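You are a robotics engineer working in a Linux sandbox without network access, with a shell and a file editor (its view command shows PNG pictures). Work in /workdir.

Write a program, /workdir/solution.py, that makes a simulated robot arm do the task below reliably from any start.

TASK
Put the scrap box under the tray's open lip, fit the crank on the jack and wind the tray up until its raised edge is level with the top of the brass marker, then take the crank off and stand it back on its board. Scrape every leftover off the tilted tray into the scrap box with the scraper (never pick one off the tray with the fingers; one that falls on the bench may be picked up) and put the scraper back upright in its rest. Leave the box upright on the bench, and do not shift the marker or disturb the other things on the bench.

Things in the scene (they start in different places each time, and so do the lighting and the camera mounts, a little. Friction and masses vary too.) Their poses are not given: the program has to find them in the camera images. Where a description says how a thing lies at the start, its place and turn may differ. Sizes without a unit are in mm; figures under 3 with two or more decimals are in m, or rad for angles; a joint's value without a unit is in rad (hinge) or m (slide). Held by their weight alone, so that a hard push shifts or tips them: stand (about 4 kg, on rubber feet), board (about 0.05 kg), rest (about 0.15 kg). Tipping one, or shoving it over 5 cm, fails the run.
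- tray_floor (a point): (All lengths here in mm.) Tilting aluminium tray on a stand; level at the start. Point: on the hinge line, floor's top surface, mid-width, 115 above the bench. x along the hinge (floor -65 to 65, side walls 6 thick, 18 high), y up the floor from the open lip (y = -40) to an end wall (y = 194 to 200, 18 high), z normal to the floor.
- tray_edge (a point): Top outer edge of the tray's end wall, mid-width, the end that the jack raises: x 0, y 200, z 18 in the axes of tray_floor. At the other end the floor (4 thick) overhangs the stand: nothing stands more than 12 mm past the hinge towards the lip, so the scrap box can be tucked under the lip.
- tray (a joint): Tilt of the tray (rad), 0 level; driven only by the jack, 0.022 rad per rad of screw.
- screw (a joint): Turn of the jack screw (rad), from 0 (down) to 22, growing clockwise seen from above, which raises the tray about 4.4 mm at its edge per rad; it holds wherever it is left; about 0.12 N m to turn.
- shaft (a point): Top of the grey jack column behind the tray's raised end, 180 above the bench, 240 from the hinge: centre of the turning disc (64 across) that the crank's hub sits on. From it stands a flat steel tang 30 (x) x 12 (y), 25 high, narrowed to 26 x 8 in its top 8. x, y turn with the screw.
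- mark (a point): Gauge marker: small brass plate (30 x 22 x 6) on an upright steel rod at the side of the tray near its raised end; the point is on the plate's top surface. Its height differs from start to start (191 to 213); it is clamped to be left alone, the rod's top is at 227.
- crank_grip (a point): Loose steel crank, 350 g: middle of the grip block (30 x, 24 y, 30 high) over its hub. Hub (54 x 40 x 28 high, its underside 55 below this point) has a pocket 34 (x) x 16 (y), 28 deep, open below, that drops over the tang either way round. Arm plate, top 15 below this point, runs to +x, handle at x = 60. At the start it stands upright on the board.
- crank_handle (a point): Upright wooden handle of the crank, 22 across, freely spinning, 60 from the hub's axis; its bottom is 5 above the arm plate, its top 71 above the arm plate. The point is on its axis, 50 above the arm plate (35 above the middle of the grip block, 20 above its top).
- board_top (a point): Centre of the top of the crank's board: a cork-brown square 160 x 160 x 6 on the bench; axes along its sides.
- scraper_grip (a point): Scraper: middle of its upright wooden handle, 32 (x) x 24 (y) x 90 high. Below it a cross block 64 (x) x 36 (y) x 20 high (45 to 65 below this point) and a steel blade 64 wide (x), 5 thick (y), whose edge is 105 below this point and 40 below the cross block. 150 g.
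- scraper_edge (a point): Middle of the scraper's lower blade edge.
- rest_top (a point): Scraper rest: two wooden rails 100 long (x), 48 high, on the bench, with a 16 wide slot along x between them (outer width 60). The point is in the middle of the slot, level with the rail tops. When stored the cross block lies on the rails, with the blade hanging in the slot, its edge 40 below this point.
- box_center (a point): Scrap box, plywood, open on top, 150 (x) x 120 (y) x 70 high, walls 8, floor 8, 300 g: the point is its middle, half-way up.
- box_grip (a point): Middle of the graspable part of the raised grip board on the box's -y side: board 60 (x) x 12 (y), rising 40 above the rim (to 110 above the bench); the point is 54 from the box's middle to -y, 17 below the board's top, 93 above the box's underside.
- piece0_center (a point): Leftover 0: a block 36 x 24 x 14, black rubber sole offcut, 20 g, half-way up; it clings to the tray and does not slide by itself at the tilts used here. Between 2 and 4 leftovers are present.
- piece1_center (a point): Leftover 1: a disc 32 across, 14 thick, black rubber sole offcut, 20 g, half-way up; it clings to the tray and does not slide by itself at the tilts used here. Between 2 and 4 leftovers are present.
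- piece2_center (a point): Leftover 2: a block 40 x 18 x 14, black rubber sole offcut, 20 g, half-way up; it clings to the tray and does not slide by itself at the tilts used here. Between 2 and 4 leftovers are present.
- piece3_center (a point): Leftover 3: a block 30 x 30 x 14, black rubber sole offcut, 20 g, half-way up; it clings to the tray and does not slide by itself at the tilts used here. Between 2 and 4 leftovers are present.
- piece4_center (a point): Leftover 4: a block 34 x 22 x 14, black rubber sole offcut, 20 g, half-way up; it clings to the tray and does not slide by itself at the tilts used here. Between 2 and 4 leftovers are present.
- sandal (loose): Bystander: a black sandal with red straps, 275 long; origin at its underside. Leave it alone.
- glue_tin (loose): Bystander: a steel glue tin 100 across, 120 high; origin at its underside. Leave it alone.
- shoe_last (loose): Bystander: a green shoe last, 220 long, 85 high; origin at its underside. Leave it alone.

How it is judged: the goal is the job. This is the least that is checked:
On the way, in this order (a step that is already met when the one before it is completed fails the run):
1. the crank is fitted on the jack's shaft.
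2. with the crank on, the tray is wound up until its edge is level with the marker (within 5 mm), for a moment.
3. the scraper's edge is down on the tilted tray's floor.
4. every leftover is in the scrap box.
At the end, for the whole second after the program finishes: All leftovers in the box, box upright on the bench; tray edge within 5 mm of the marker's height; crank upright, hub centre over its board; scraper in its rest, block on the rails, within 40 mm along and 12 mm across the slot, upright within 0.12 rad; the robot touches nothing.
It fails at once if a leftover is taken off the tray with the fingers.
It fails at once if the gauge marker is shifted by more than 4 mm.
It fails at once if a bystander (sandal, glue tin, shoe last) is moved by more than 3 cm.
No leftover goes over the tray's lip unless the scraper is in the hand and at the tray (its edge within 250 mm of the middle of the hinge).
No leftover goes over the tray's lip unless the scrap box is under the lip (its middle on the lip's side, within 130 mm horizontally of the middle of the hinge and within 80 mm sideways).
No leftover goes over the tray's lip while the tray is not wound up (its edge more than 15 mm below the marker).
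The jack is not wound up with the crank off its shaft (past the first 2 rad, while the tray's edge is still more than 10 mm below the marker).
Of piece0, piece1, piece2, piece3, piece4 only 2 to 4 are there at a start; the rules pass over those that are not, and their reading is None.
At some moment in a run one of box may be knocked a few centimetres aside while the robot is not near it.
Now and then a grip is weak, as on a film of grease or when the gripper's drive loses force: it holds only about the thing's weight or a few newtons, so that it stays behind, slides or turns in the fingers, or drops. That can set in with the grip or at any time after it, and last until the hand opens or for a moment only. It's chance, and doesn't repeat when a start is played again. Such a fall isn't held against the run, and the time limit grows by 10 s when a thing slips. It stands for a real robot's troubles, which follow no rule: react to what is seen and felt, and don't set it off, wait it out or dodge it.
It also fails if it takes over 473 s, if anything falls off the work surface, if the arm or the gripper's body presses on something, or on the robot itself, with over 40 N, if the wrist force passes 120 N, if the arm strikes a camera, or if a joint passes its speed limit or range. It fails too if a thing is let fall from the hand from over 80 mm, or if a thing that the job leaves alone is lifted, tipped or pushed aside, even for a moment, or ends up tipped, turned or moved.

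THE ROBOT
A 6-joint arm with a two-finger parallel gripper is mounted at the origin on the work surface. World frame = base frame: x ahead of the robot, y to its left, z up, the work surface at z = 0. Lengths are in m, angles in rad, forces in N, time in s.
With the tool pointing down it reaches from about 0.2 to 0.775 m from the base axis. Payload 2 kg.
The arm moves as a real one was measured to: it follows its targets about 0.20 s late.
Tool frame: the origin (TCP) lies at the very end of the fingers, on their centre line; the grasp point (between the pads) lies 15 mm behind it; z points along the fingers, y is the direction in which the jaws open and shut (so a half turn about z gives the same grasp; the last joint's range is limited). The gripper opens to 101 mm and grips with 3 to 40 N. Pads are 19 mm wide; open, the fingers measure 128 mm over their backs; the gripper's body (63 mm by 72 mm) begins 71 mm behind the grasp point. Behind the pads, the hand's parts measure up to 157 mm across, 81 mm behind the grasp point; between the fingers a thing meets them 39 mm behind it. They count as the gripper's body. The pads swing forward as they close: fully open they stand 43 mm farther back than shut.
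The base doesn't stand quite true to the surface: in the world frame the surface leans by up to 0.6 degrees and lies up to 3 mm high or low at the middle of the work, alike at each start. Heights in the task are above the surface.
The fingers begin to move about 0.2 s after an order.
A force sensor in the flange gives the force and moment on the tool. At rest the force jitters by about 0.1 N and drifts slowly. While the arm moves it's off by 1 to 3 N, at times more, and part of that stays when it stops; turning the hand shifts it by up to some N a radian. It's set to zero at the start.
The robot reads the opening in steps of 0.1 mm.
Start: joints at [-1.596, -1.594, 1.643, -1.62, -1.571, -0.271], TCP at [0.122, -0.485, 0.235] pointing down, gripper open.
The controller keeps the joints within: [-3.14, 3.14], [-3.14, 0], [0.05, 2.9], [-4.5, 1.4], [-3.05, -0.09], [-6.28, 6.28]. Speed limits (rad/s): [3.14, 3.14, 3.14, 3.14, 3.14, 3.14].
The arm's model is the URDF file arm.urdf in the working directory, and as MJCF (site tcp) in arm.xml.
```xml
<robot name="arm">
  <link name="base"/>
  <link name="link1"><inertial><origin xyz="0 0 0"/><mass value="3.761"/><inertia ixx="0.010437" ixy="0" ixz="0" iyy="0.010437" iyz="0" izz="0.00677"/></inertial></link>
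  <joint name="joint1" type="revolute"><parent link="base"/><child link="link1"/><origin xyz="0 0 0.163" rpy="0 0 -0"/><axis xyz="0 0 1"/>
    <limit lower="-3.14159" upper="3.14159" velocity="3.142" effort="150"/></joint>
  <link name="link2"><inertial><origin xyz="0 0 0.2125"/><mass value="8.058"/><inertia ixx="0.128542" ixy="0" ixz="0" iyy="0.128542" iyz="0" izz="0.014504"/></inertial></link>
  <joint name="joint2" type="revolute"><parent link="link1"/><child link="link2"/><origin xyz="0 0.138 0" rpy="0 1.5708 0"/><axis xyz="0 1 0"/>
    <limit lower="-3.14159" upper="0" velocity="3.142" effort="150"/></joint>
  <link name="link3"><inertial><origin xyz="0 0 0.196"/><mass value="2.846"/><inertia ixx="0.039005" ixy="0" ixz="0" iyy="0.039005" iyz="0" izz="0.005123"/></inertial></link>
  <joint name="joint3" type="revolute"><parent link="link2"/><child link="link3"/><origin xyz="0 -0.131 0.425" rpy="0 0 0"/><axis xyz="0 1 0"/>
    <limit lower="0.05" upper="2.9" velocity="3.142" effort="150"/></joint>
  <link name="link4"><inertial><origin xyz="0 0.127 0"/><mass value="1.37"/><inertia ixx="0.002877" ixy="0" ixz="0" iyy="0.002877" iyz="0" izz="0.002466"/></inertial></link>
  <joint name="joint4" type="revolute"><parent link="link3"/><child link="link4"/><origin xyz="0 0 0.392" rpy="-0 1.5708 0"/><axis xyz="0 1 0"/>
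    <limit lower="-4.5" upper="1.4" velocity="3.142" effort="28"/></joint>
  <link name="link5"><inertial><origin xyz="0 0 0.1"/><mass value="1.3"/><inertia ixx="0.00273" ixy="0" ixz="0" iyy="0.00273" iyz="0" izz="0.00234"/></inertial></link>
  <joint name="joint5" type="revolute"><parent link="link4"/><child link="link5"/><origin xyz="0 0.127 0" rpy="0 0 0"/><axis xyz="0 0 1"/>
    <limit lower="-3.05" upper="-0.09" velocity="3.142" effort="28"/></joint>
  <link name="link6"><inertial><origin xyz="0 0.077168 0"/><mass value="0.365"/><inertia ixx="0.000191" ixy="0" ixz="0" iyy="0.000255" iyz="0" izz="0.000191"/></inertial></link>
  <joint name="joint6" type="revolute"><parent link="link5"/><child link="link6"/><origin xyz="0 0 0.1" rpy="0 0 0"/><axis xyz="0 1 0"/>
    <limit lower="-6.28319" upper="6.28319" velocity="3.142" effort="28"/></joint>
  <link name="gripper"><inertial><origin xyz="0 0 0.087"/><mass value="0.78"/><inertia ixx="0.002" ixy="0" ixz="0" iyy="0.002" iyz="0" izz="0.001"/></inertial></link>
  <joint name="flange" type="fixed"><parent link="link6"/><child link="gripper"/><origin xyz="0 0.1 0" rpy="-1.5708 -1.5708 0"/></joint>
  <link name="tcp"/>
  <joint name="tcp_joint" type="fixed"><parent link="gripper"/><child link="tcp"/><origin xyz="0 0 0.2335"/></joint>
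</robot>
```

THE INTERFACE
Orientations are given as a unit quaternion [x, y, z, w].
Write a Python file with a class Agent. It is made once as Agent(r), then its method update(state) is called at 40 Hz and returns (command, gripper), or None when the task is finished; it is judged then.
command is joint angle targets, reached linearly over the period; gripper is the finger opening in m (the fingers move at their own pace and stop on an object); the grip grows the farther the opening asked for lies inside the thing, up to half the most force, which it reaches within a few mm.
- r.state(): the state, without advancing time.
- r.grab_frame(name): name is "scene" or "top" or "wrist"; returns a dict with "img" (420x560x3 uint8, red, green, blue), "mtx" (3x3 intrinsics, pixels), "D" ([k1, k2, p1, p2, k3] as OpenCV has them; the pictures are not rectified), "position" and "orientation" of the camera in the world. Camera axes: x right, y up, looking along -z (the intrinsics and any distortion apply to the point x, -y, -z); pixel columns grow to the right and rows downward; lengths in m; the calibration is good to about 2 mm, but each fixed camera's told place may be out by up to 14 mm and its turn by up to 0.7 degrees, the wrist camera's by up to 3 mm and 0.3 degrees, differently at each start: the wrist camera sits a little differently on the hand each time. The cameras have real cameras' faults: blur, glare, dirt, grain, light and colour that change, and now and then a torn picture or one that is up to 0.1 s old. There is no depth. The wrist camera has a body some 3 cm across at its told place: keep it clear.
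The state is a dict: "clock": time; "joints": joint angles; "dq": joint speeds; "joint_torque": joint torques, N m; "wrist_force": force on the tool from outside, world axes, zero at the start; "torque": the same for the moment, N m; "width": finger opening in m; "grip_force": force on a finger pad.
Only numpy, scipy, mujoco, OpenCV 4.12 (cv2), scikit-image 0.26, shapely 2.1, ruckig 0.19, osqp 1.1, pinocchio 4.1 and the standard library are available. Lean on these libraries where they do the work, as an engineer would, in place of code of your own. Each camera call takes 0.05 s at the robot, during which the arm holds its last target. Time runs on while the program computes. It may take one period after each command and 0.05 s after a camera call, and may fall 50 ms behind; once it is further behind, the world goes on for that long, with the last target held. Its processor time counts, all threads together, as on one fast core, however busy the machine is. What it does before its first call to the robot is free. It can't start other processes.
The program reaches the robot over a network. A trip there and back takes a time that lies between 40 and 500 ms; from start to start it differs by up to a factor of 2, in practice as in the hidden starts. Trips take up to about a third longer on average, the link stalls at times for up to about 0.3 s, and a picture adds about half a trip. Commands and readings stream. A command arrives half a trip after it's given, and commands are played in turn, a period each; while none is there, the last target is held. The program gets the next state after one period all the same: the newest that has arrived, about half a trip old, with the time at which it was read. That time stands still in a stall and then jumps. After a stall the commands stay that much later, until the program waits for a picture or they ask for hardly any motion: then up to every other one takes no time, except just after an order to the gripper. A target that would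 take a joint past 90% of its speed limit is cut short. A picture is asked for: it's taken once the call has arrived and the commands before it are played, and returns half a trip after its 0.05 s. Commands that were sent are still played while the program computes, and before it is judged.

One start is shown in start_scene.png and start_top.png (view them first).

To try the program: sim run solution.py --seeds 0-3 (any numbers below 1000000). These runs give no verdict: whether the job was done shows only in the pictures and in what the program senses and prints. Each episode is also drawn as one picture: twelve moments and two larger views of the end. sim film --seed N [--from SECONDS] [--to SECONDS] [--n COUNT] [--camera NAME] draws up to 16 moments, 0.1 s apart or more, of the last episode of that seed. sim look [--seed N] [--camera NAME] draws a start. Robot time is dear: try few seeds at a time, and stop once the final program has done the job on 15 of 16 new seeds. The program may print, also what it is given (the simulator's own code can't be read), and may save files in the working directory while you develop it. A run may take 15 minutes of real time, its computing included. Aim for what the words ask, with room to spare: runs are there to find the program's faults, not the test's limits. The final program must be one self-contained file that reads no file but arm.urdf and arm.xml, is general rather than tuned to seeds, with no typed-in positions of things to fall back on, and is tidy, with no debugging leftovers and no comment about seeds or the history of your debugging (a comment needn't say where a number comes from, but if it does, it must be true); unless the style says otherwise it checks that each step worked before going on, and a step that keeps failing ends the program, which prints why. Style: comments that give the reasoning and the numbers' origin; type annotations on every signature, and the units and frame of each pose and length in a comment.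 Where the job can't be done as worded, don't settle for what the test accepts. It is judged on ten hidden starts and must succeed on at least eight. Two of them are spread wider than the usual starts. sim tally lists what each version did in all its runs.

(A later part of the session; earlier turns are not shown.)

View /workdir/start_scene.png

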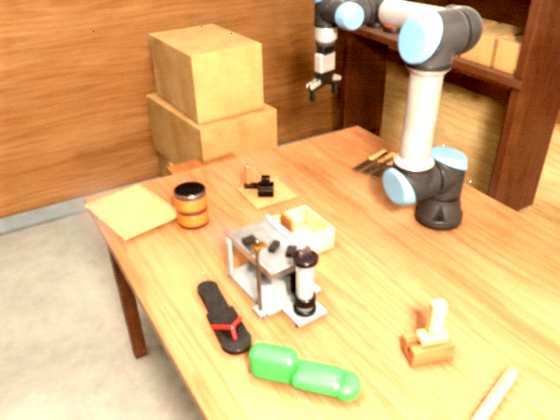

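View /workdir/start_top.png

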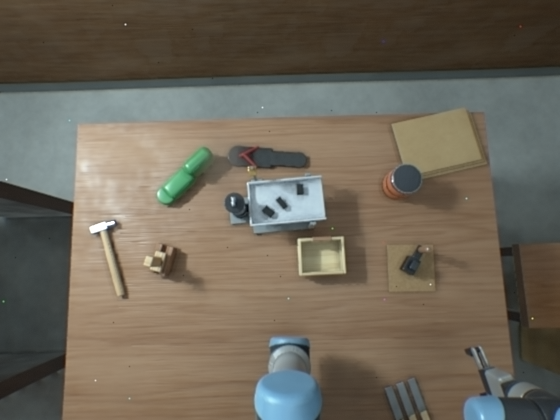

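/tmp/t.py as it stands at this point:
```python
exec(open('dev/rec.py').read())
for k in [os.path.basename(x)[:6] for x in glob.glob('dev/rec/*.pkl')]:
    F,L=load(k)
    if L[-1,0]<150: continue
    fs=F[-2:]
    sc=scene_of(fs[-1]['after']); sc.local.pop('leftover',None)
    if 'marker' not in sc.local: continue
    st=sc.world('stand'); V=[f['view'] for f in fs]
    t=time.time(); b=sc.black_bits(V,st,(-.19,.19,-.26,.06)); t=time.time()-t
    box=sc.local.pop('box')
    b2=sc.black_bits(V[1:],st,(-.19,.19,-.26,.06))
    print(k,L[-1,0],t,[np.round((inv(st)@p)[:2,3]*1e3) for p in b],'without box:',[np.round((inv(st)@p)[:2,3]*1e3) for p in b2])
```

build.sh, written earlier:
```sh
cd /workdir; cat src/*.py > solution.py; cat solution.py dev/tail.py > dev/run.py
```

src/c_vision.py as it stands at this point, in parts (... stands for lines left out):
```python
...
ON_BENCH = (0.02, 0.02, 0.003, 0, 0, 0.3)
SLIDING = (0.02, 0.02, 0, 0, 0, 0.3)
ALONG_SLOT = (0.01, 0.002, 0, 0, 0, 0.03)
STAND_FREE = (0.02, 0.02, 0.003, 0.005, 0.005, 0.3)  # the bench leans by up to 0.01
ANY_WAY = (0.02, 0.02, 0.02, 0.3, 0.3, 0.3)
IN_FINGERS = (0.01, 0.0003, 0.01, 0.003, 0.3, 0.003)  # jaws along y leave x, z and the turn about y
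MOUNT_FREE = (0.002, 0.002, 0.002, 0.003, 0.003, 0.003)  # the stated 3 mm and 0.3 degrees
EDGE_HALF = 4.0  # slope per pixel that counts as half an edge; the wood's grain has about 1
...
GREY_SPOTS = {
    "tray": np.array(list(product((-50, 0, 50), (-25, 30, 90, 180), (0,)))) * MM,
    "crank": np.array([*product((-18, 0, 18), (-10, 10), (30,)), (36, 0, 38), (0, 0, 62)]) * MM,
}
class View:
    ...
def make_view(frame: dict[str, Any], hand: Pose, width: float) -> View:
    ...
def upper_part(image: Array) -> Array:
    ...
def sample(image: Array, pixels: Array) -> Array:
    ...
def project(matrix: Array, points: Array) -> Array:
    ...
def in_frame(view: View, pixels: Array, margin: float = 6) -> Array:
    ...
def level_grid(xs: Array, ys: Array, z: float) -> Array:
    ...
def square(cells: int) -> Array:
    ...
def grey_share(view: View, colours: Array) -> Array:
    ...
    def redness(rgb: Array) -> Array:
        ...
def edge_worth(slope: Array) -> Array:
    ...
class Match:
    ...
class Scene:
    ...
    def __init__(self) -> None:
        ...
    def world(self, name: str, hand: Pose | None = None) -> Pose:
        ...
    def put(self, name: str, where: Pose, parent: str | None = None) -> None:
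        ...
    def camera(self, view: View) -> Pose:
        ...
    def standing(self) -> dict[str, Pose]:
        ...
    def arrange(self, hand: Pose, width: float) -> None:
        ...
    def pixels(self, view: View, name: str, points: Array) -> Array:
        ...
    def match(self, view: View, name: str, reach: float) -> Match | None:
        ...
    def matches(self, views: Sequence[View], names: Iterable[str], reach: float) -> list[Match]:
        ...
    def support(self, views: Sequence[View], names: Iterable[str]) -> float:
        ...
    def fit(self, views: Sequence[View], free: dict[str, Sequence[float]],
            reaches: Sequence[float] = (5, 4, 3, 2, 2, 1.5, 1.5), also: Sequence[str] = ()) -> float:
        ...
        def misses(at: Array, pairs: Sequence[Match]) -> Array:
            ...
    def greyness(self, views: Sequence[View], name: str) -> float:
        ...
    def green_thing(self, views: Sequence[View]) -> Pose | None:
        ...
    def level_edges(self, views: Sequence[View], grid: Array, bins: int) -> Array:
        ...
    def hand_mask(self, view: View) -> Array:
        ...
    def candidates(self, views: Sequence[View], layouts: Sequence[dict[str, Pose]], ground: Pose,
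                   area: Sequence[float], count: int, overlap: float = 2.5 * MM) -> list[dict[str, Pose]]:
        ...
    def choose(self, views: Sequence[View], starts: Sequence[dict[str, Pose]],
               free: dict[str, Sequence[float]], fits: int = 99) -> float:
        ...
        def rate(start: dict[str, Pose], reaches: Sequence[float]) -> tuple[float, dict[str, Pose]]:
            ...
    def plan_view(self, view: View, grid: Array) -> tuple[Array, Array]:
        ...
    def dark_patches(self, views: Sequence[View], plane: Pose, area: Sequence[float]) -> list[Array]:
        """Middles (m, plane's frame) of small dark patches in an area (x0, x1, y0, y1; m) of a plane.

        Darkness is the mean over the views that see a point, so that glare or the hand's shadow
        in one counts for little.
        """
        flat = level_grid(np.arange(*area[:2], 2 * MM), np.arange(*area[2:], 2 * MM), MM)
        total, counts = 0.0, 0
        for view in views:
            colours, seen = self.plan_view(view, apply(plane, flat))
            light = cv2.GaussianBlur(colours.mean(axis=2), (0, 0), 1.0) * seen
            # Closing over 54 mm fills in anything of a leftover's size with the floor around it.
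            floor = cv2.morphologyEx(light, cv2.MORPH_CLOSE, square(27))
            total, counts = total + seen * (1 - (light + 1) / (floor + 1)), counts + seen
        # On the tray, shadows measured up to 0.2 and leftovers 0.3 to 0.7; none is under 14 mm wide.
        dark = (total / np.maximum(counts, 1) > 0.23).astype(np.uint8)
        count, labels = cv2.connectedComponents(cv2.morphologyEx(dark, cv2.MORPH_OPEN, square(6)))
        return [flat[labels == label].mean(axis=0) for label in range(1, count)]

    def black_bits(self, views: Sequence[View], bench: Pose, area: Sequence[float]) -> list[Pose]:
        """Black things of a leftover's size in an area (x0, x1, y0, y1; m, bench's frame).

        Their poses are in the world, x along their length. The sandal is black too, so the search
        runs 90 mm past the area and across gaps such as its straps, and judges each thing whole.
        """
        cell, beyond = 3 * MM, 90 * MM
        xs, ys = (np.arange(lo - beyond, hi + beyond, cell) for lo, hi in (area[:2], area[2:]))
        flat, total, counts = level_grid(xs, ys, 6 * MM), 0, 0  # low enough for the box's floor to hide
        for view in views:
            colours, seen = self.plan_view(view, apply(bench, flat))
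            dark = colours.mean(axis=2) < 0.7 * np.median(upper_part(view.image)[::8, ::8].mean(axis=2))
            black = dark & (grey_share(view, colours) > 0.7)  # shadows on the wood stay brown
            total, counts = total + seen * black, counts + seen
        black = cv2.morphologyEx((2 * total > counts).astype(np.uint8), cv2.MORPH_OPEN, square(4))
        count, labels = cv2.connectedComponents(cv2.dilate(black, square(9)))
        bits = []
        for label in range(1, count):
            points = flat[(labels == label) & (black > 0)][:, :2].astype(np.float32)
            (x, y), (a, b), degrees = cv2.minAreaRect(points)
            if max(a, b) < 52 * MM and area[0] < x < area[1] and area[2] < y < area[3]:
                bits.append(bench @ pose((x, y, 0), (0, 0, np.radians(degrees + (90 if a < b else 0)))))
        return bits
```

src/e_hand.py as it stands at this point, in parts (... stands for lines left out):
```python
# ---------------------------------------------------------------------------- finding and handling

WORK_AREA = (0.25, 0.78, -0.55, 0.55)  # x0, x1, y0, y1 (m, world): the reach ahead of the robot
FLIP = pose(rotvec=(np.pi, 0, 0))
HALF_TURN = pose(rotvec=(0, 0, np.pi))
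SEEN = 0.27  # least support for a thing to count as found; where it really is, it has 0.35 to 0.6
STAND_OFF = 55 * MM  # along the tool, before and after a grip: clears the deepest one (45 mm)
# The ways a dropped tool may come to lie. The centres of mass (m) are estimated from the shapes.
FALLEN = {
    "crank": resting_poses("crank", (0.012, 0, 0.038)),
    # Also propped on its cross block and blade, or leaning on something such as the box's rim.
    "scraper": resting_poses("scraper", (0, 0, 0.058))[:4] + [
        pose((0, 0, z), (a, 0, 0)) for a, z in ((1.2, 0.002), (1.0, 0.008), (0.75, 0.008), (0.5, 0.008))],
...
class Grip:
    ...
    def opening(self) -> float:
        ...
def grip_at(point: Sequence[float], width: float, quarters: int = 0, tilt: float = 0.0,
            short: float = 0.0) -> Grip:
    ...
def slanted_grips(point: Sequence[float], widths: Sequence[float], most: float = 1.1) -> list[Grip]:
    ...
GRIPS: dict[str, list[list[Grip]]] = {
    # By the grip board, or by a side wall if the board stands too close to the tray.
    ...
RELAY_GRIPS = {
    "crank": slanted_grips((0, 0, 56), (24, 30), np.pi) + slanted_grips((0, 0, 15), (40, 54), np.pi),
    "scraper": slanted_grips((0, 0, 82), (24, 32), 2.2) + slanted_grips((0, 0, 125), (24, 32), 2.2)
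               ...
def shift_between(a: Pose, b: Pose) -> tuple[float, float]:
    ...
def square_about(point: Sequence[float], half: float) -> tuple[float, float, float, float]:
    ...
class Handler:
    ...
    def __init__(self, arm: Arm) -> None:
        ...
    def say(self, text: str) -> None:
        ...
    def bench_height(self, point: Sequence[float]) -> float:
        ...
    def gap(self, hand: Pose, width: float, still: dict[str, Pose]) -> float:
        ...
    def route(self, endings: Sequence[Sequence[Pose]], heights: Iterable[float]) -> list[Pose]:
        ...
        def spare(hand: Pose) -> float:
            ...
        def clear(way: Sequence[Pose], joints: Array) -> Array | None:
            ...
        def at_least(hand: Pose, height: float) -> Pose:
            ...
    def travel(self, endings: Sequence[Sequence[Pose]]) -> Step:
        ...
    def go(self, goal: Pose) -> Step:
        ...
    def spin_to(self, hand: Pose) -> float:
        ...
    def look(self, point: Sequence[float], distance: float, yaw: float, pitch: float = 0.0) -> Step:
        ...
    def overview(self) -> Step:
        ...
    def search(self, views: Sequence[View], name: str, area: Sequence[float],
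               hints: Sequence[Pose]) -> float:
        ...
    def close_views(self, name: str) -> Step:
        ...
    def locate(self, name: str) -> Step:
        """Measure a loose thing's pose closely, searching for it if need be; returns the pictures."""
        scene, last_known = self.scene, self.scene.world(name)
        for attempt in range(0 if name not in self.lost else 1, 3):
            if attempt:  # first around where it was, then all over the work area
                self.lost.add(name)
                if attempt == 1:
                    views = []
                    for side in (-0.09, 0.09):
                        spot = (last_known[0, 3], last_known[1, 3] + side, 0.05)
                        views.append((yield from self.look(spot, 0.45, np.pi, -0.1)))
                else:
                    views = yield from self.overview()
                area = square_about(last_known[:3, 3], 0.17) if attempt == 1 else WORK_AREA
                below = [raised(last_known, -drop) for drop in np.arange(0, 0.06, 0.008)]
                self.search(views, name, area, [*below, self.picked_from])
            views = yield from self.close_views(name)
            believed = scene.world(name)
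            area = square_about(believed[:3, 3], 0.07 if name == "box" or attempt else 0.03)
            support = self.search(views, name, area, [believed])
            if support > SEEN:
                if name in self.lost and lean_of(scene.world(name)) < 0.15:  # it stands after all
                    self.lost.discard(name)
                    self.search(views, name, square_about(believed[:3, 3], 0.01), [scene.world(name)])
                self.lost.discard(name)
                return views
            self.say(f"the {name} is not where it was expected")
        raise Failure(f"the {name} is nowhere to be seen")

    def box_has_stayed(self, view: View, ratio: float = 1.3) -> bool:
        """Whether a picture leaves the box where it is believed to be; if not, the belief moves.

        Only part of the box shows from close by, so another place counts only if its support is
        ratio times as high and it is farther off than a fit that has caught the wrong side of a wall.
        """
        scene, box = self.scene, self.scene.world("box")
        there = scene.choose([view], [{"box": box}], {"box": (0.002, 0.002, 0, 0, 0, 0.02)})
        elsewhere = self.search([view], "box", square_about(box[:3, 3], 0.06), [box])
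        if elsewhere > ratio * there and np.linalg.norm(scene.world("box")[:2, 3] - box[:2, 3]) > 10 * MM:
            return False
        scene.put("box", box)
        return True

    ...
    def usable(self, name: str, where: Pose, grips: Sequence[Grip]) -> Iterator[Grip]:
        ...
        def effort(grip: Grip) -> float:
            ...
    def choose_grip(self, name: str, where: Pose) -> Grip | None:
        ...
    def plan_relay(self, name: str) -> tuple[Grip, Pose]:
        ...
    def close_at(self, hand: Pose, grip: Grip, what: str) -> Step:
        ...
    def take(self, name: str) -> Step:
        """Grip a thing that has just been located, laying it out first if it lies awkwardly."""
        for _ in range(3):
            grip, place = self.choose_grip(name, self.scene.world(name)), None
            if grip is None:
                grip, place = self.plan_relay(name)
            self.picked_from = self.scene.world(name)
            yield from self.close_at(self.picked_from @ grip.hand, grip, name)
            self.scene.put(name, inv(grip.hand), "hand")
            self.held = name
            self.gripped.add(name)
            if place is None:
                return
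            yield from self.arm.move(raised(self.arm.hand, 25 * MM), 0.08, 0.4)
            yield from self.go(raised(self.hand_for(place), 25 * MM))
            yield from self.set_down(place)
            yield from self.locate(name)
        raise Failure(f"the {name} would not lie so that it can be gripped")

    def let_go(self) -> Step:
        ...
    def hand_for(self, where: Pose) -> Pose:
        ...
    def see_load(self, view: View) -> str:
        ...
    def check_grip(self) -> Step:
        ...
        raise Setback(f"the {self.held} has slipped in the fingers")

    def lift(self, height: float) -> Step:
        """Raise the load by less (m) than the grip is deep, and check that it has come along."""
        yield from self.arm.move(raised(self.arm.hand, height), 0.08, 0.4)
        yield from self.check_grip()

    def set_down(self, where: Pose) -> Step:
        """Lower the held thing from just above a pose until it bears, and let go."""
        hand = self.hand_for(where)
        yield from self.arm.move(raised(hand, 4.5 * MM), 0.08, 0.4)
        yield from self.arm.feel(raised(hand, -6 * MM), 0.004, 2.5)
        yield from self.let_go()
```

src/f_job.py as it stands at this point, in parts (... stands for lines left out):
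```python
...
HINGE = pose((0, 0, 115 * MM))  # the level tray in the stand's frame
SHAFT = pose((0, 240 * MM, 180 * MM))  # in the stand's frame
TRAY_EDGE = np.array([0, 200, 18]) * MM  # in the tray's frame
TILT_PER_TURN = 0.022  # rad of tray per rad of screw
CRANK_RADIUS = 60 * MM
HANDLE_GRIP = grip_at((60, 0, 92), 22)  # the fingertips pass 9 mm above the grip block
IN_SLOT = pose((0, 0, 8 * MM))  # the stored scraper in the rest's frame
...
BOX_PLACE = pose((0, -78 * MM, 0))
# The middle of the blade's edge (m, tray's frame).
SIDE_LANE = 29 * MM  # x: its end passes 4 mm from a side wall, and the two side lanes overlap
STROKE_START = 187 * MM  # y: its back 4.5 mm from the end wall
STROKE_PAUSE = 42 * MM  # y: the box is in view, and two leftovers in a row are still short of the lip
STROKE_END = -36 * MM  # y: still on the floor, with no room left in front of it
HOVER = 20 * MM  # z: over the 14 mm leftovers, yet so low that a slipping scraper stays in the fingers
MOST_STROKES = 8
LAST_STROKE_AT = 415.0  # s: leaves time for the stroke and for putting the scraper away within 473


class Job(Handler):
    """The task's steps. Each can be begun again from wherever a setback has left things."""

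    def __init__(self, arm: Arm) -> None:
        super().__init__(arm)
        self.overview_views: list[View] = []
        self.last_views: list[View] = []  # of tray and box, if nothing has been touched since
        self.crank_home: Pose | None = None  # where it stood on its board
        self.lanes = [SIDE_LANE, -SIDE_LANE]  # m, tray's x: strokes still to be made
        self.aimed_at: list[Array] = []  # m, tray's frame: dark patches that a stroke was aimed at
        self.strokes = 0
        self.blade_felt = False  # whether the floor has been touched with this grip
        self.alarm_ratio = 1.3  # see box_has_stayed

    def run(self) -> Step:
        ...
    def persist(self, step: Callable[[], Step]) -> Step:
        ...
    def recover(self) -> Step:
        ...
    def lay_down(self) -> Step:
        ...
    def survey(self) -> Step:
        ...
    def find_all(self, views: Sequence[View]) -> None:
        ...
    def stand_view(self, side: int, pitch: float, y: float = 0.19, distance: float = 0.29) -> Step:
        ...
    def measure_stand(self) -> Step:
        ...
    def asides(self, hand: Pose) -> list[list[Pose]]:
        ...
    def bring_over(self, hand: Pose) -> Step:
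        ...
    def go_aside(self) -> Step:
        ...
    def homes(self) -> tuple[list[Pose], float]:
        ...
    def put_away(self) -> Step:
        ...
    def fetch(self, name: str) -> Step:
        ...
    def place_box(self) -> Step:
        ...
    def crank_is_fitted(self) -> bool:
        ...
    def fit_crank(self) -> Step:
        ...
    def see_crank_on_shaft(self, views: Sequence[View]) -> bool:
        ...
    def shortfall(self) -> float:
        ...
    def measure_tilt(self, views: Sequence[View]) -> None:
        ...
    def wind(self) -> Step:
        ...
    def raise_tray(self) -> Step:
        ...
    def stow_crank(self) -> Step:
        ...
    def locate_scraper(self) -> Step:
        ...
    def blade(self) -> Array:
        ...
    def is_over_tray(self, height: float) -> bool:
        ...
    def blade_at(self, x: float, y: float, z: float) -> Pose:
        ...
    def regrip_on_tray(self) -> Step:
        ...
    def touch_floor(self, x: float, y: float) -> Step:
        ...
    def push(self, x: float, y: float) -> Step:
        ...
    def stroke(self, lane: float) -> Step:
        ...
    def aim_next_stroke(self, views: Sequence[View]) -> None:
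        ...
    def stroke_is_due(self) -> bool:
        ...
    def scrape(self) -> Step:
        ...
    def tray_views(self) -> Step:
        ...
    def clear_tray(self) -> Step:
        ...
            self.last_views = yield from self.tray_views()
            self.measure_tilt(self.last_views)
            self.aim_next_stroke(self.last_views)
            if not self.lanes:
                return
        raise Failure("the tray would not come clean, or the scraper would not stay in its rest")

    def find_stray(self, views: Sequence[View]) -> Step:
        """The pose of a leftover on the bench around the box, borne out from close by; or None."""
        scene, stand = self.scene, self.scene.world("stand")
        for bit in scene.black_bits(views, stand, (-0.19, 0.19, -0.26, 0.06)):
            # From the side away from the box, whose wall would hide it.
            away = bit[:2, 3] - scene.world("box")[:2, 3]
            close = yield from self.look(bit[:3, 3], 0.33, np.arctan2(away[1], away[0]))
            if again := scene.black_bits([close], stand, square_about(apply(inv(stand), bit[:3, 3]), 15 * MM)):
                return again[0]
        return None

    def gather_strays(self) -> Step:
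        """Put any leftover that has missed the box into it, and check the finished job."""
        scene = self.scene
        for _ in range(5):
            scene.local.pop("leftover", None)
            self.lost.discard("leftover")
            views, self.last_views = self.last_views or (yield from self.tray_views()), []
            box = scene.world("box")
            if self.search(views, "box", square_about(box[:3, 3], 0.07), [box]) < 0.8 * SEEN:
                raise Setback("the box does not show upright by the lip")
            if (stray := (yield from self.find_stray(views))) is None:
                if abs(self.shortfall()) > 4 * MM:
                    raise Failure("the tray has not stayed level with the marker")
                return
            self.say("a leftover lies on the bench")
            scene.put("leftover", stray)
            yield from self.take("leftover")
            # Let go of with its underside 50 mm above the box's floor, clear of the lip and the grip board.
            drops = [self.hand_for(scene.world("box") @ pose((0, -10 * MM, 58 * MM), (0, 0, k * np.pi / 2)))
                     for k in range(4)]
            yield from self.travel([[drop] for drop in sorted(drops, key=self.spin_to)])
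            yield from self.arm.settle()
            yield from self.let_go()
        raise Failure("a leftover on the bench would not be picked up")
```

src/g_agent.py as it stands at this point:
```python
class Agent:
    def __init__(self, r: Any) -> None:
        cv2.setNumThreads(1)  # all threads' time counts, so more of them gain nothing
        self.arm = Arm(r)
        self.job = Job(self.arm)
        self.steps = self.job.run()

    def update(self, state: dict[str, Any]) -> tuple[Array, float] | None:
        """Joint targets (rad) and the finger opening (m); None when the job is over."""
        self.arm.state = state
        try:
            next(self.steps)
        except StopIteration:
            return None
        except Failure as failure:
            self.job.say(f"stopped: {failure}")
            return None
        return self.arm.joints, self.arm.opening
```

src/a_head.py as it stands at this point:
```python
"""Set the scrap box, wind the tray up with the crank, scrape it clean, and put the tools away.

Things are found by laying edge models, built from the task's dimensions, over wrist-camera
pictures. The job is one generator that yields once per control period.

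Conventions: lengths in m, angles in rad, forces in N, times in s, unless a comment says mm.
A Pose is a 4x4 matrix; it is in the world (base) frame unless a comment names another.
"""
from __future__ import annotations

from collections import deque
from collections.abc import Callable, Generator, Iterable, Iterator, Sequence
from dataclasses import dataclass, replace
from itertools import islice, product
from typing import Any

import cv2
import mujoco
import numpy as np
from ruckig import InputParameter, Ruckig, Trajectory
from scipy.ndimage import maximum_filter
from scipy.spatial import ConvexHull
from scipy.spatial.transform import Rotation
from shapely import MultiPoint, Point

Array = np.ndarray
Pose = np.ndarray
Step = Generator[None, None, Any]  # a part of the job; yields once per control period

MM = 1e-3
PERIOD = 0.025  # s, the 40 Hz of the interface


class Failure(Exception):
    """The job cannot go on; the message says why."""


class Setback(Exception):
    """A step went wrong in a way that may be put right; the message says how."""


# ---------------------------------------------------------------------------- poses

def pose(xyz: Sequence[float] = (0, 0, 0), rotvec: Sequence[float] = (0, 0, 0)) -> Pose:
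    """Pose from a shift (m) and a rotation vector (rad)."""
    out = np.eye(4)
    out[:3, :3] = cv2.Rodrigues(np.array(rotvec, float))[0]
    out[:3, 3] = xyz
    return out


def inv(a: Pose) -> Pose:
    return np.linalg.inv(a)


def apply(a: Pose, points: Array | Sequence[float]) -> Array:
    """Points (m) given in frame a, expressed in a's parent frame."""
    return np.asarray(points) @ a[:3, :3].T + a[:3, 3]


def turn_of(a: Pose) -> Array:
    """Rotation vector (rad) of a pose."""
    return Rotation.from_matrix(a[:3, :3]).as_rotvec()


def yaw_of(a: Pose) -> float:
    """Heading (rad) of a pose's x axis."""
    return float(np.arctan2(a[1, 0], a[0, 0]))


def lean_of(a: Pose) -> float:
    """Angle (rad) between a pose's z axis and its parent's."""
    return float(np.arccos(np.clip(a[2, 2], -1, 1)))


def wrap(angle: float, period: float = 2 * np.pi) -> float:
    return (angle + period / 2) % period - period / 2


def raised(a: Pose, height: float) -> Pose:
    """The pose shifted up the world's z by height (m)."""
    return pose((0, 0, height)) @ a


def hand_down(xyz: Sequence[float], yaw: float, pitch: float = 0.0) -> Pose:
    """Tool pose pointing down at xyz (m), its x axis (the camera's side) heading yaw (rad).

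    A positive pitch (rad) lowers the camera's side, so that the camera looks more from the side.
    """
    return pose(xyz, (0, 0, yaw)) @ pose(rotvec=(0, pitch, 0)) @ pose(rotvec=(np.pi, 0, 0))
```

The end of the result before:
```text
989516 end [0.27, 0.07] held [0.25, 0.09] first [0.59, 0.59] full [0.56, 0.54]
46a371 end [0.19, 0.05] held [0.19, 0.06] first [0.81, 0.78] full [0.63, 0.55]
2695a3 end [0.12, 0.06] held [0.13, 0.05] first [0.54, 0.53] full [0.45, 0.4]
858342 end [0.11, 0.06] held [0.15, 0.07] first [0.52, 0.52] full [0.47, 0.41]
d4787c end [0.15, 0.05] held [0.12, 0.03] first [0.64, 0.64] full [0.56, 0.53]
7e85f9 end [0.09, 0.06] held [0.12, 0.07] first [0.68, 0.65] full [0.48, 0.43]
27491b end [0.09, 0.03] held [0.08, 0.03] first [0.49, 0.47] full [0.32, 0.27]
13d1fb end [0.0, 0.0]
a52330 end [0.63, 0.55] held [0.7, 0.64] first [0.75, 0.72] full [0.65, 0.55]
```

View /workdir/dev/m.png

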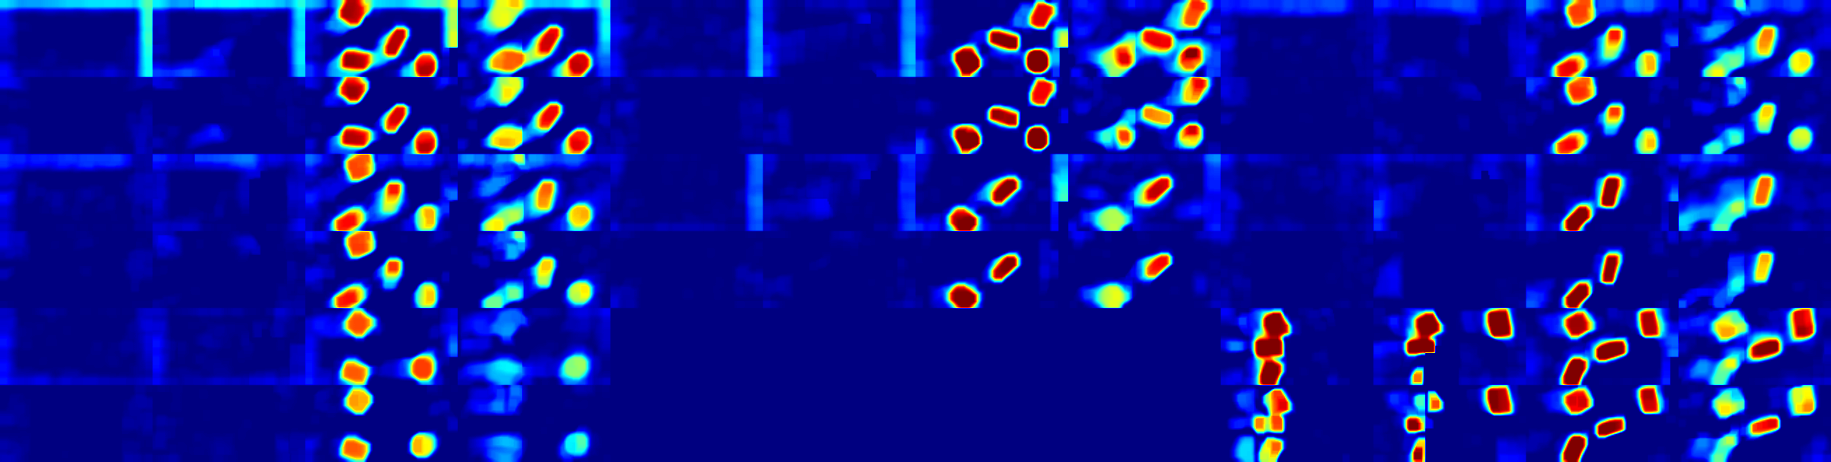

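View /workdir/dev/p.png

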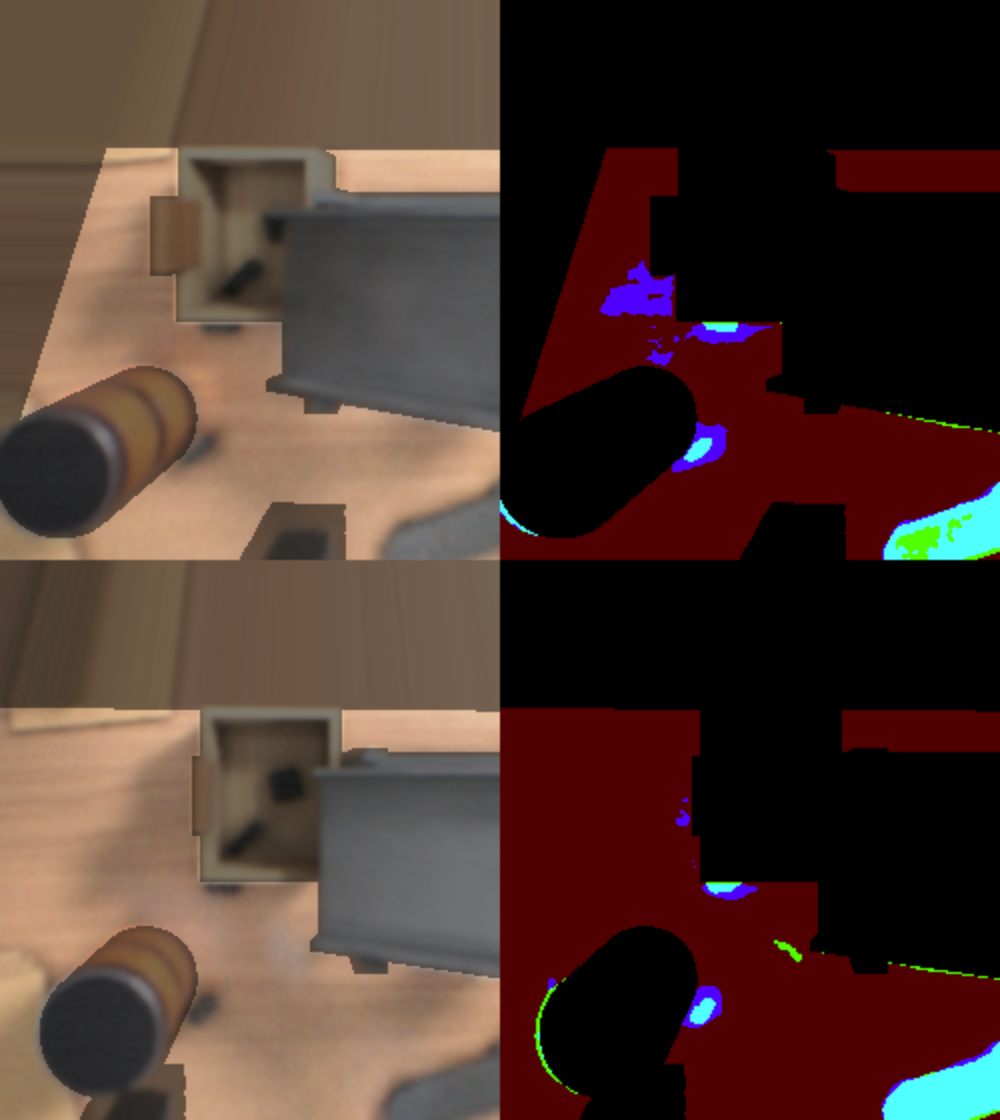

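```bash
cd /workdir && python - <<'E'
p='src/c_vision.py'; s=open(p).read()
s=s.replace('''            # Closing over 54 mm fills in anything of a leftover's size with the floor around it.
            floor = cv2.morphologyEx(light, cv2.MORPH_CLOSE, square(27))
''','''            # Closing along 90 mm lines fills in a leftover both ways, but not a wall's long shadow.
            floor = np.minimum(*(cv2.morphologyEx(light, cv2.MORPH_CLOSE, np.ones(line, np.uint8))
                                 for line in ((1, 45), (45, 1))))
''').replace('''        # On the tray, shadows measured up to 0.2 and leftovers 0.3 to 0.7; none is under 14 mm wide.
        dark = (total / np.maximum(counts, 1) > 0.23).astype(np.uint8)
        count, labels = cv2.connectedComponents(cv2.morphologyEx(dark, cv2.MORPH_OPEN, square(6)))
''','''        # Empty trays measured up to 0.09, leftovers mostly 0.4 to 0.7; none is under 14 mm wide.
        dark = (total / np.maximum(counts, 1) > 0.2).astype(np.uint8)
        dark = cv2.morphologyEx(dark, cv2.MORPH_OPEN, square(5), borderValue=0)
        count, labels = cv2.connectedComponents(dark)
''')
s=s.replace("colours.mean(axis=2) < 0.7 * np.median","colours.mean(axis=2) < 0.65 * np.median").replace("(grey_share(view, colours) > 0.7)","(grey_share(view, colours) > 0.55)").replace("cv2.MORPH_OPEN, square(4))","cv2.MORPH_OPEN, square(3))")
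s=s.replace("if max(a, b) < 52 * MM and area","if 12 * MM < max(a, b) < 52 * MM and area")
open(p,'w').write(s)

p='src/e_hand.py'; s=open(p).read()
s=s.replace('''    def set_down(self, where: Pose) -> Step:
        """Lower the held thing from just above a pose until it bears, and let go."""
        hand = self.hand_for(where)
        yield from self.arm.move(raised(hand, 4.5 * MM), 0.08, 0.4)
''','''    def set_down(self, where: Pose, feel_from: float = 4.5 * MM) -> Step:
        """Lower the held thing until it bears, slowly from a height (m) above a pose, and let go."""
        hand = self.hand_for(where)
        yield from self.arm.move(raised(hand, feel_from), 0.08, 0.4)
''').replace("yield from self.set_down(place)\n            yield from self.locate(name)","yield from self.set_down(place, 15 * MM)\n            yield from self.locate(name)")
s=s.replace('''0.07 if name == "box" or attempt else 0.03''','''KNOCK if name == "box" or attempt else 0.03''').replace("square_about(box[:3, 3], 0.06)","square_about(box[:3, 3], KNOCK)")
s=s.replace("STAND_OFF = 55","KNOCK = 0.09  # m, how far around the box is looked for; knocks moved it by up to 0.08\nSTAND_OFF = 55")
open(p,'w').write(s)

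p='src/f_job.py'; s=open(p).read()
s=s.replace('''            yield from self.set_down(place)
        raise Failure("the box would''','''            yield from self.set_down(place, lift)  # it may have slid down in the fingers on the way
        raise Failure("the box would''').replace("square_about(box[:3, 3], 0.07)","square_about(box[:3, 3], KNOCK)")
s=s.replace("LAST_STROKE_AT = 415.0  # s: leaves time for the stroke and for putting the scraper away within 473","LAST_STROKE_AT = 405.0  # s: of the 473, the stroke and putting the scraper away take about 50")
a=s.index("    def find_stray("); b=s.index("    def gather_strays(")
s=s[:a]+'''    def find_stray(self, views: Sequence[View]) -> Step:
        """The pose of a leftover on the bench around the box, borne out from close by; or None."""
        scene, stand, views = self.scene, self.scene.world("stand"), list(views)
        for x in (-0.11, 0.11):  # m, stand's frame: from beside the box, whose walls hide their feet
            views.append((yield from self.look(apply(stand, (x, -0.1, 0)), 0.45, yaw_of(stand) + np.pi)))
        for bit in scene.black_bits(views, stand, (-0.19, 0.19, -0.26, 0.06)):
            if sum(np.linalg.norm(bit[:2, 3] - old) < 8 * MM for old in self.reached_for) < 2:
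                close = yield from self.look(bit[:3, 3], 0.33, yaw_of(stand) + np.pi)
                around = square_about(apply(inv(stand), bit[:3, 3]), 15 * MM)
                if again := scene.black_bits([close], stand, around):
                    self.reached_for.append(bit[:2, 3])
                    return again[0]
        return None

'''+s[b:]
s=s.replace('''        self.strokes = 0
''','''        self.reached_for: list[Array] = []  # m, world: a spot that defies two grips is a stain
        self.strokes = 0
''')
open(p,'w').write(s)

p='src/g_agent.py'; s=open(p).read()
s=s.replace('''        try:
            next(self.steps)
''','''        try:
            if state["clock"] > TIME_LIMIT:
                raise Failure("time is up")
            next(self.steps)
''')
open(p,'w').write(s)
p='src/a_head.py'; s=open(p).read()
s=s.replace("of the interface\n","of the interface\nTIME_LIMIT = 469.0  # s: the task's 473, less the link's delay and the commands under way\n")
open(p,'w').write(s)
E
sh dev/build.sh; python /tmp/t.py
```

```text
989516 464.3583 0.01943206787109375 [] without box: []
27491b 264.8917 0.025101184844970703 [] without box: []
13d1fb 257.125 0.032212257385253906 [] without box: []
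2695a3 209.9 0.024663686752319336 [array([  47., -129.]), array([ 169., -150.])] without box: [array([  48., -129.]), array([ 170., -149.])]
d4787c 261.3833 0.033519744873046875 [] without box: [array([ -21., -119.]), array([ 38., -60.])]
a52330 243.075 0.030314922332763672 [] without box: []
7e85f9 259.9917 0.025722265243530273 [] without box: []
5891d5 471.8167 0.02475762367248535 [] without box: [array([-57., -83.])]
ad0872 207.575 0.0239715576171875 [] without box: []
4dfd5d 177.4083 0.02508997917175293 [] without box: []
858342 212.6667 0.019716739654541016 [] without box: []
46a371 238.575 0.02437591552734375 [] without box: []
```

```bash
cd /workdir && cat > dev/weak.py <<'E'

_A2 = Agent
class Agent(_A2):
    todo = None
    def update(s, st):
        out = super().update(st)
        if out is None: return out
        j, a = s.job, s.arm
        if s.todo is None: s.todo = list(WEAK); s.o = None; s.since = None
        if s.o is not None:
            if a.opening > s.base + 3e-3: s.o = None; j.say('WEAK ENDS')
            else:
                s.o += 4e-6 * np.clip(st['grip_force'] - s.target, -3, 3); return out[0], s.o
        elif s.todo:
            test, delay, s.target = s.todo[0]
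            if s.since is None and a.held_width and test(j): s.since = st['clock']
            if s.since is not None and st['clock'] > s.since + delay:
                s.todo.pop(0); s.since = None; s.o = st['width'] - 1e-4; s.base = a.opening; j.say('WEAK BEGINS')
        return out
E
(cat dev/run.py; echo; echo 'BOX_PLACE = pose((-48 * MM, -78 * MM, 0))') > dev/stray.py
(cat dev/run.py dev/weak.py; echo 'WEAK=[(lambda j: j.held=="box",3.0,1.0),(lambda j: j.grip is HANDLE_GRIP,5,0.8),(lambda j: j.held=="scraper" and j.blade_felt,1.0,0.4)]') > dev/weak_a.py
(sim run dev/stray.py --seeds 6 > dev/log_stray.txt 2>&1 & sim run dev/weak_a.py --seeds 23 > dev/log_23.txt 2>&1 & sim run dev/run.py --seeds 24 > dev/log_24.txt 2>&1 & wait); grep -v "#" dev/log_stray.txt dev/log_24.txt -h; cat dev/log_23.txt; sim tally | tail -4
```

```text
seed 6: ran (257.2 s, 19.87 s of it while the program computed)
  peaks (forces smoothed over 0.04 s; joint_speed as a share of its limit): {'wrist_N': 24.05, 'joint_speed': 0.59}
  printed:
    REC dev/rec/2a9de8.pkl
    [  9.6 s] survey: done
    [ 26.1 s] the marker is 213.0 mm high
    [ 26.1 s] measure stand: done
    [ 46.6 s] place box: done
    [101.3 s] the tray's edge is -0.3 mm from the marker's height
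    [101.3 s] raise tray: done
    [130.0 s] stow crank: done
    [214.2 s] the tray's edge is -2.0 mm from the marker's height
    [214.2 s] clear tray: done
    [221.1 s] a leftover lies on the bench
    [228.0 s] setback: the fingers did not close on the leftover
    [239.2 s] a leftover lies on the bench
    [246.3 s] setback: the fingers did not close on the leftover
    [255.6 s] gather strays: done
seed 6 drawn, picture: /workdir/pics/film_34_6.png
1 run
seed 24: ran (206.9 s, 17.61 s of it while the program computed)
  peaks (forces smoothed over 0.04 s; joint_speed as a share of its limit): {'wrist_N': 80.81, 'joint_speed': 0.6}
  printed:
    REC dev/rec/fb1c07.pkl
    [ 10.1 s] survey: done
    [ 24.8 s] the marker is 202.7 mm high
    [ 24.8 s] measure stand: done
    [ 67.0 s] place box: done
    [122.3 s] the tray's edge is +1.7 mm from the marker's height
    [122.3 s] raise tray: done
    [151.1 s] stow crank: done
    [157.7 s] setback: the box moved while the hand was on its way
    [163.1 s] setback: the box moved while the hand was on its way
    [173.7 s] setback: the box has slipped in the fingers
    [189.8 s] setback: the box has slipped in the fingers
    [200.0 s] setback: the box moved while the hand was on its way
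    [205.2 s] setback: the box moved while the hand was on its way
    [205.2 s] stopped: 'clear tray' went wrong six times
seed 24 drawn, picture: /workdir/pics/film_32_24.png
1 run
seed 23: ran (394.07 s, 32.93 s of it while the program computed)
  peaks (forces smoothed over 0.04 s; joint_speed as a share of its limit): {'wrist_N': 34.75, 'joint_speed': 0.6}
  printed:
    REC dev/rec/a09388.pkl
    [ 10.9 s] #find_all [0.54, 0.54, 0.55, 0.47, 0.52] {'stand': [605.2, -77.9], 'box': [419.8, -40.8], 'crank': [434.5, -345.4], 'rest': [466.3, 334.0], 'tin': [664.1, -371.3]}
    [ 10.9 s] survey: done
    [ 26.6 s] the marker is 205.4 mm high
    [ 26.6 s] measure stand: done
    [ 29.7 s] #search [0.43, 0.43] box [417.5, -39.6, 2.8, 0.0, 0.0, 88.2]
    [ 32.6 s] #search [0.35, 0.36] box [418.9, -38.4, 2.8, 0.0, 0.0, 87.7]
    [ 32.6 s] #stayed True there 0.35
    [ 37.2 s] #see_load [0.41, 0.41] box firm 
    [ 41.1 s] WEAK BEGINS
    [ 47.6 s] setback: the grip was lost: the opening changed to 14 mm
    [ 53.1 s] WEAK ENDS
    [ 56.9 s] #search [0.38, 0.38] box [529.6, -158.6, 3.0, 0.0, 0.0, -8.3]
    [ 59.8 s] #search [0.37, 0.36] box [531.5, -159.7, 3.3, 0.0, 0.0, -9.1]
    [ 59.8 s] #stayed True there 0.36
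    [ 64.0 s] #see_load [0.35, 0.36] box firm 
    [ 75.4 s] #search [0.42, 0.42] box [593.2, -155.7, 3.0, 0.0, 0.0, -6.2]
    [ 75.4 s] place box: done
    [ 81.0 s] #search [0.62, 0.62] crank [432.4, -345.4, 7.5, 0.0, 0.0, 69.8]
    [ 86.7 s] #see_load [0.58, 0.59] crank firm 
    [ 94.8 s] #see_load [0.52, 0.52] crank firm 
    [107.6 s] #see_crank_on_shaft [0.47] True [-0.5, -0.1, -0.0, 0.0, 0.0, 0.4]
    [116.6 s] WEAK BEGINS
    [127.4 s] WEAK ENDS
    [135.8 s] the tray's edge is -37.7 mm from the marker's height
    [135.8 s] #see_crank_on_shaft [0.46] True [0.2, 0.4, 0.7, 0.0, 0.0, -89.3]
    [157.0 s] the tray's edge is -0.1 mm from the marker's height
    [157.0 s] #see_crank_on_shaft [0.54] True [0.3, -1.1, 1.2, -0.0, -0.0, 100.4]
    [157.0 s] raise tray: done
    [163.4 s] #search [0.52, 0.52] crank [631.7, 159.2, 180.2, 0.0, 0.0, 92.8]
    [170.6 s] #see_load [0.39, 0.52] crank slipped [-1.3, 0.2, -11.8, -0.1, 1.2, 0.1]
    [172.3 s] #see_load [0.39, 0.52] crank slipped [-1.2, 0.2, -11.7, -0.1, 1.1, 0.1]
    [172.3 s] setback: the crank has slipped in the fingers
    [174.8 s] #see_load [0.53, 0.52] crank firm 
    [182.2 s] #search [0.53, 0.53] crank [631.2, 159.3, 179.7, 0.0, 0.0, 92.5]
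    [191.0 s] #see_load [0.5, 0.53] crank firm 
    [198.1 s] #see_load [0.55, 0.55] crank firm 
    [209.4 s] #search [0.57, 0.57] crank [432.8, -345.0, 6.4, 0.0, 0.0, 114.7]
    [209.4 s] stow crank: done
    [212.4 s] #search [0.36, 0.36] box [594.0, -156.2, 3.0, 0.0, 0.0, -6.5]
    [218.6 s] #search [0.52, 0.52] scraper [469.0, 335.1, 6.8, 0.0, 0.0, -15.0]
    [218.6 s] #search [0.47, 0.46] rest [465.9, 334.2, -1.2, 0.0, 0.0, -15.8]
    [224.3 s] #see_load [0.47, 0.48] scraper firm 
    [231.1 s] #see_load [0.39, 0.4] scraper firm 
    [240.2 s] WEAK BEGINS
    [245.5 s] #see_load [0.25, 0.28] scraper slipped [9.6, -0.2, -30.8, 0.1, -1.9, 0.0]
    [247.2 s] #see_load [0.27, 0.28] scraper firm 
    [247.2 s] #search [0.38, 0.38] box [593.3, -156.9, 3.0, 0.0, 0.0, -7.5]
    [247.2 s] #stayed True there 0.38
    [253.2 s] #see_load [0.27, 0.28] scraper firm 
    [256.3 s] #see_load [0.34, 0.34] scraper firm 
    [266.4 s] #see_load [0.35, 0.35] scraper firm 
    [266.4 s] #search [0.39, 0.39] box [593.0, -156.7, 3.0, 0.0, 0.0, -7.3]
    [266.4 s] #stayed True there 0.39
    [272.7 s] #see_load [0.31, 0.31] scraper firm 
    [275.4 s] #see_load [0.31, 0.31] scraper firm 
    [278.3 s] setback: the grip was lost: the opening changed to 26 mm
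    [280.5 s] #see_load [0.4, 0.4] scraper firm 
    [286.0 s] #see_load [0.16, 0.19] scraper slipped [83.5, 0.1, 1.6, -0.0, -42.3, -0.0]
    [297.9 s] WEAK ENDS
    [305.2 s] #search [0.21, 0.25] scraper [439.6, 317.8, 6.8, 0.0, 0.0, 154.7]
    [305.2 s] the scraper is not where it was expected
    [310.1 s] #search [0.56, 0.56] scraper [450.6, 169.3, 5.9, 9.1, 93.4, 138.3]
    [318.1 s] #search [0.51, 0.51] scraper [450.7, 170.4, 7.2, 9.8, 92.2, 140.3]
    [325.7 s] setback: the grip was lost: the opening changed to 28 mm
    [326.5 s] the scraper has left the fingers
    [334.3 s] #search [0.56, 0.56] scraper [433.7, 171.1, 8.4, 5.3, 93.3, 139.1]
    [342.0 s] #search [0.52, 0.52] scraper [434.2, 171.8, 7.5, 7.8, 93.7, 141.9]
    [351.6 s] #see_load [0.27, 0.37] scraper slipped [-0.0, 9.8, -2.4, 5.2, -0.0, -0.0]
    [356.1 s] the blade met a rail
    [358.0 s] #see_load [0.25, 0.36] scraper slipped [-0.0, -12.3, -2.5, -4.2, -0.0, 0.0]
    [362.8 s] the blade met a rail
    [364.8 s] #see_load [0.34, 0.34] scraper firm 
    [380.9 s] #search [0.46, 0.45] scraper [466.8, 340.2, 6.8, 0.0, 0.0, -14.3]
    [380.9 s] #search [0.37, 0.37] rest [465.9, 335.8, -1.2, 0.0, 0.0, -13.5]
    [386.9 s] the tray's edge is -0.7 mm from the marker's height
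    [386.9 s] clear tray: done
    [386.9 s] #search [0.51, 0.51] box [593.7, -156.2, 3.0, 0.0, 0.0, -7.6]
    [392.2 s] gather strays: done
seed 23 drawn, picture: /workdir/pics/film_33_23.png
1 run
version 16, dev/run.py: 1 runs, on seeds 24; peak wrist force 81 N, highest fall 10 mm, largest shift of a thing to be left alone 0 mm
version 17, dev/stray.py: 1 runs, on seeds 6; peak wrist force 24 N, highest fall 57 mm, largest shift of a thing to be left alone 0 mm
version 18, dev/weak_a.py: 1 runs, on seeds 23; peak wrist force 35 N, highest fall 66 mm, largest shift of a thing to be left alone 0 mm
The program as it stands hasn't run.
```

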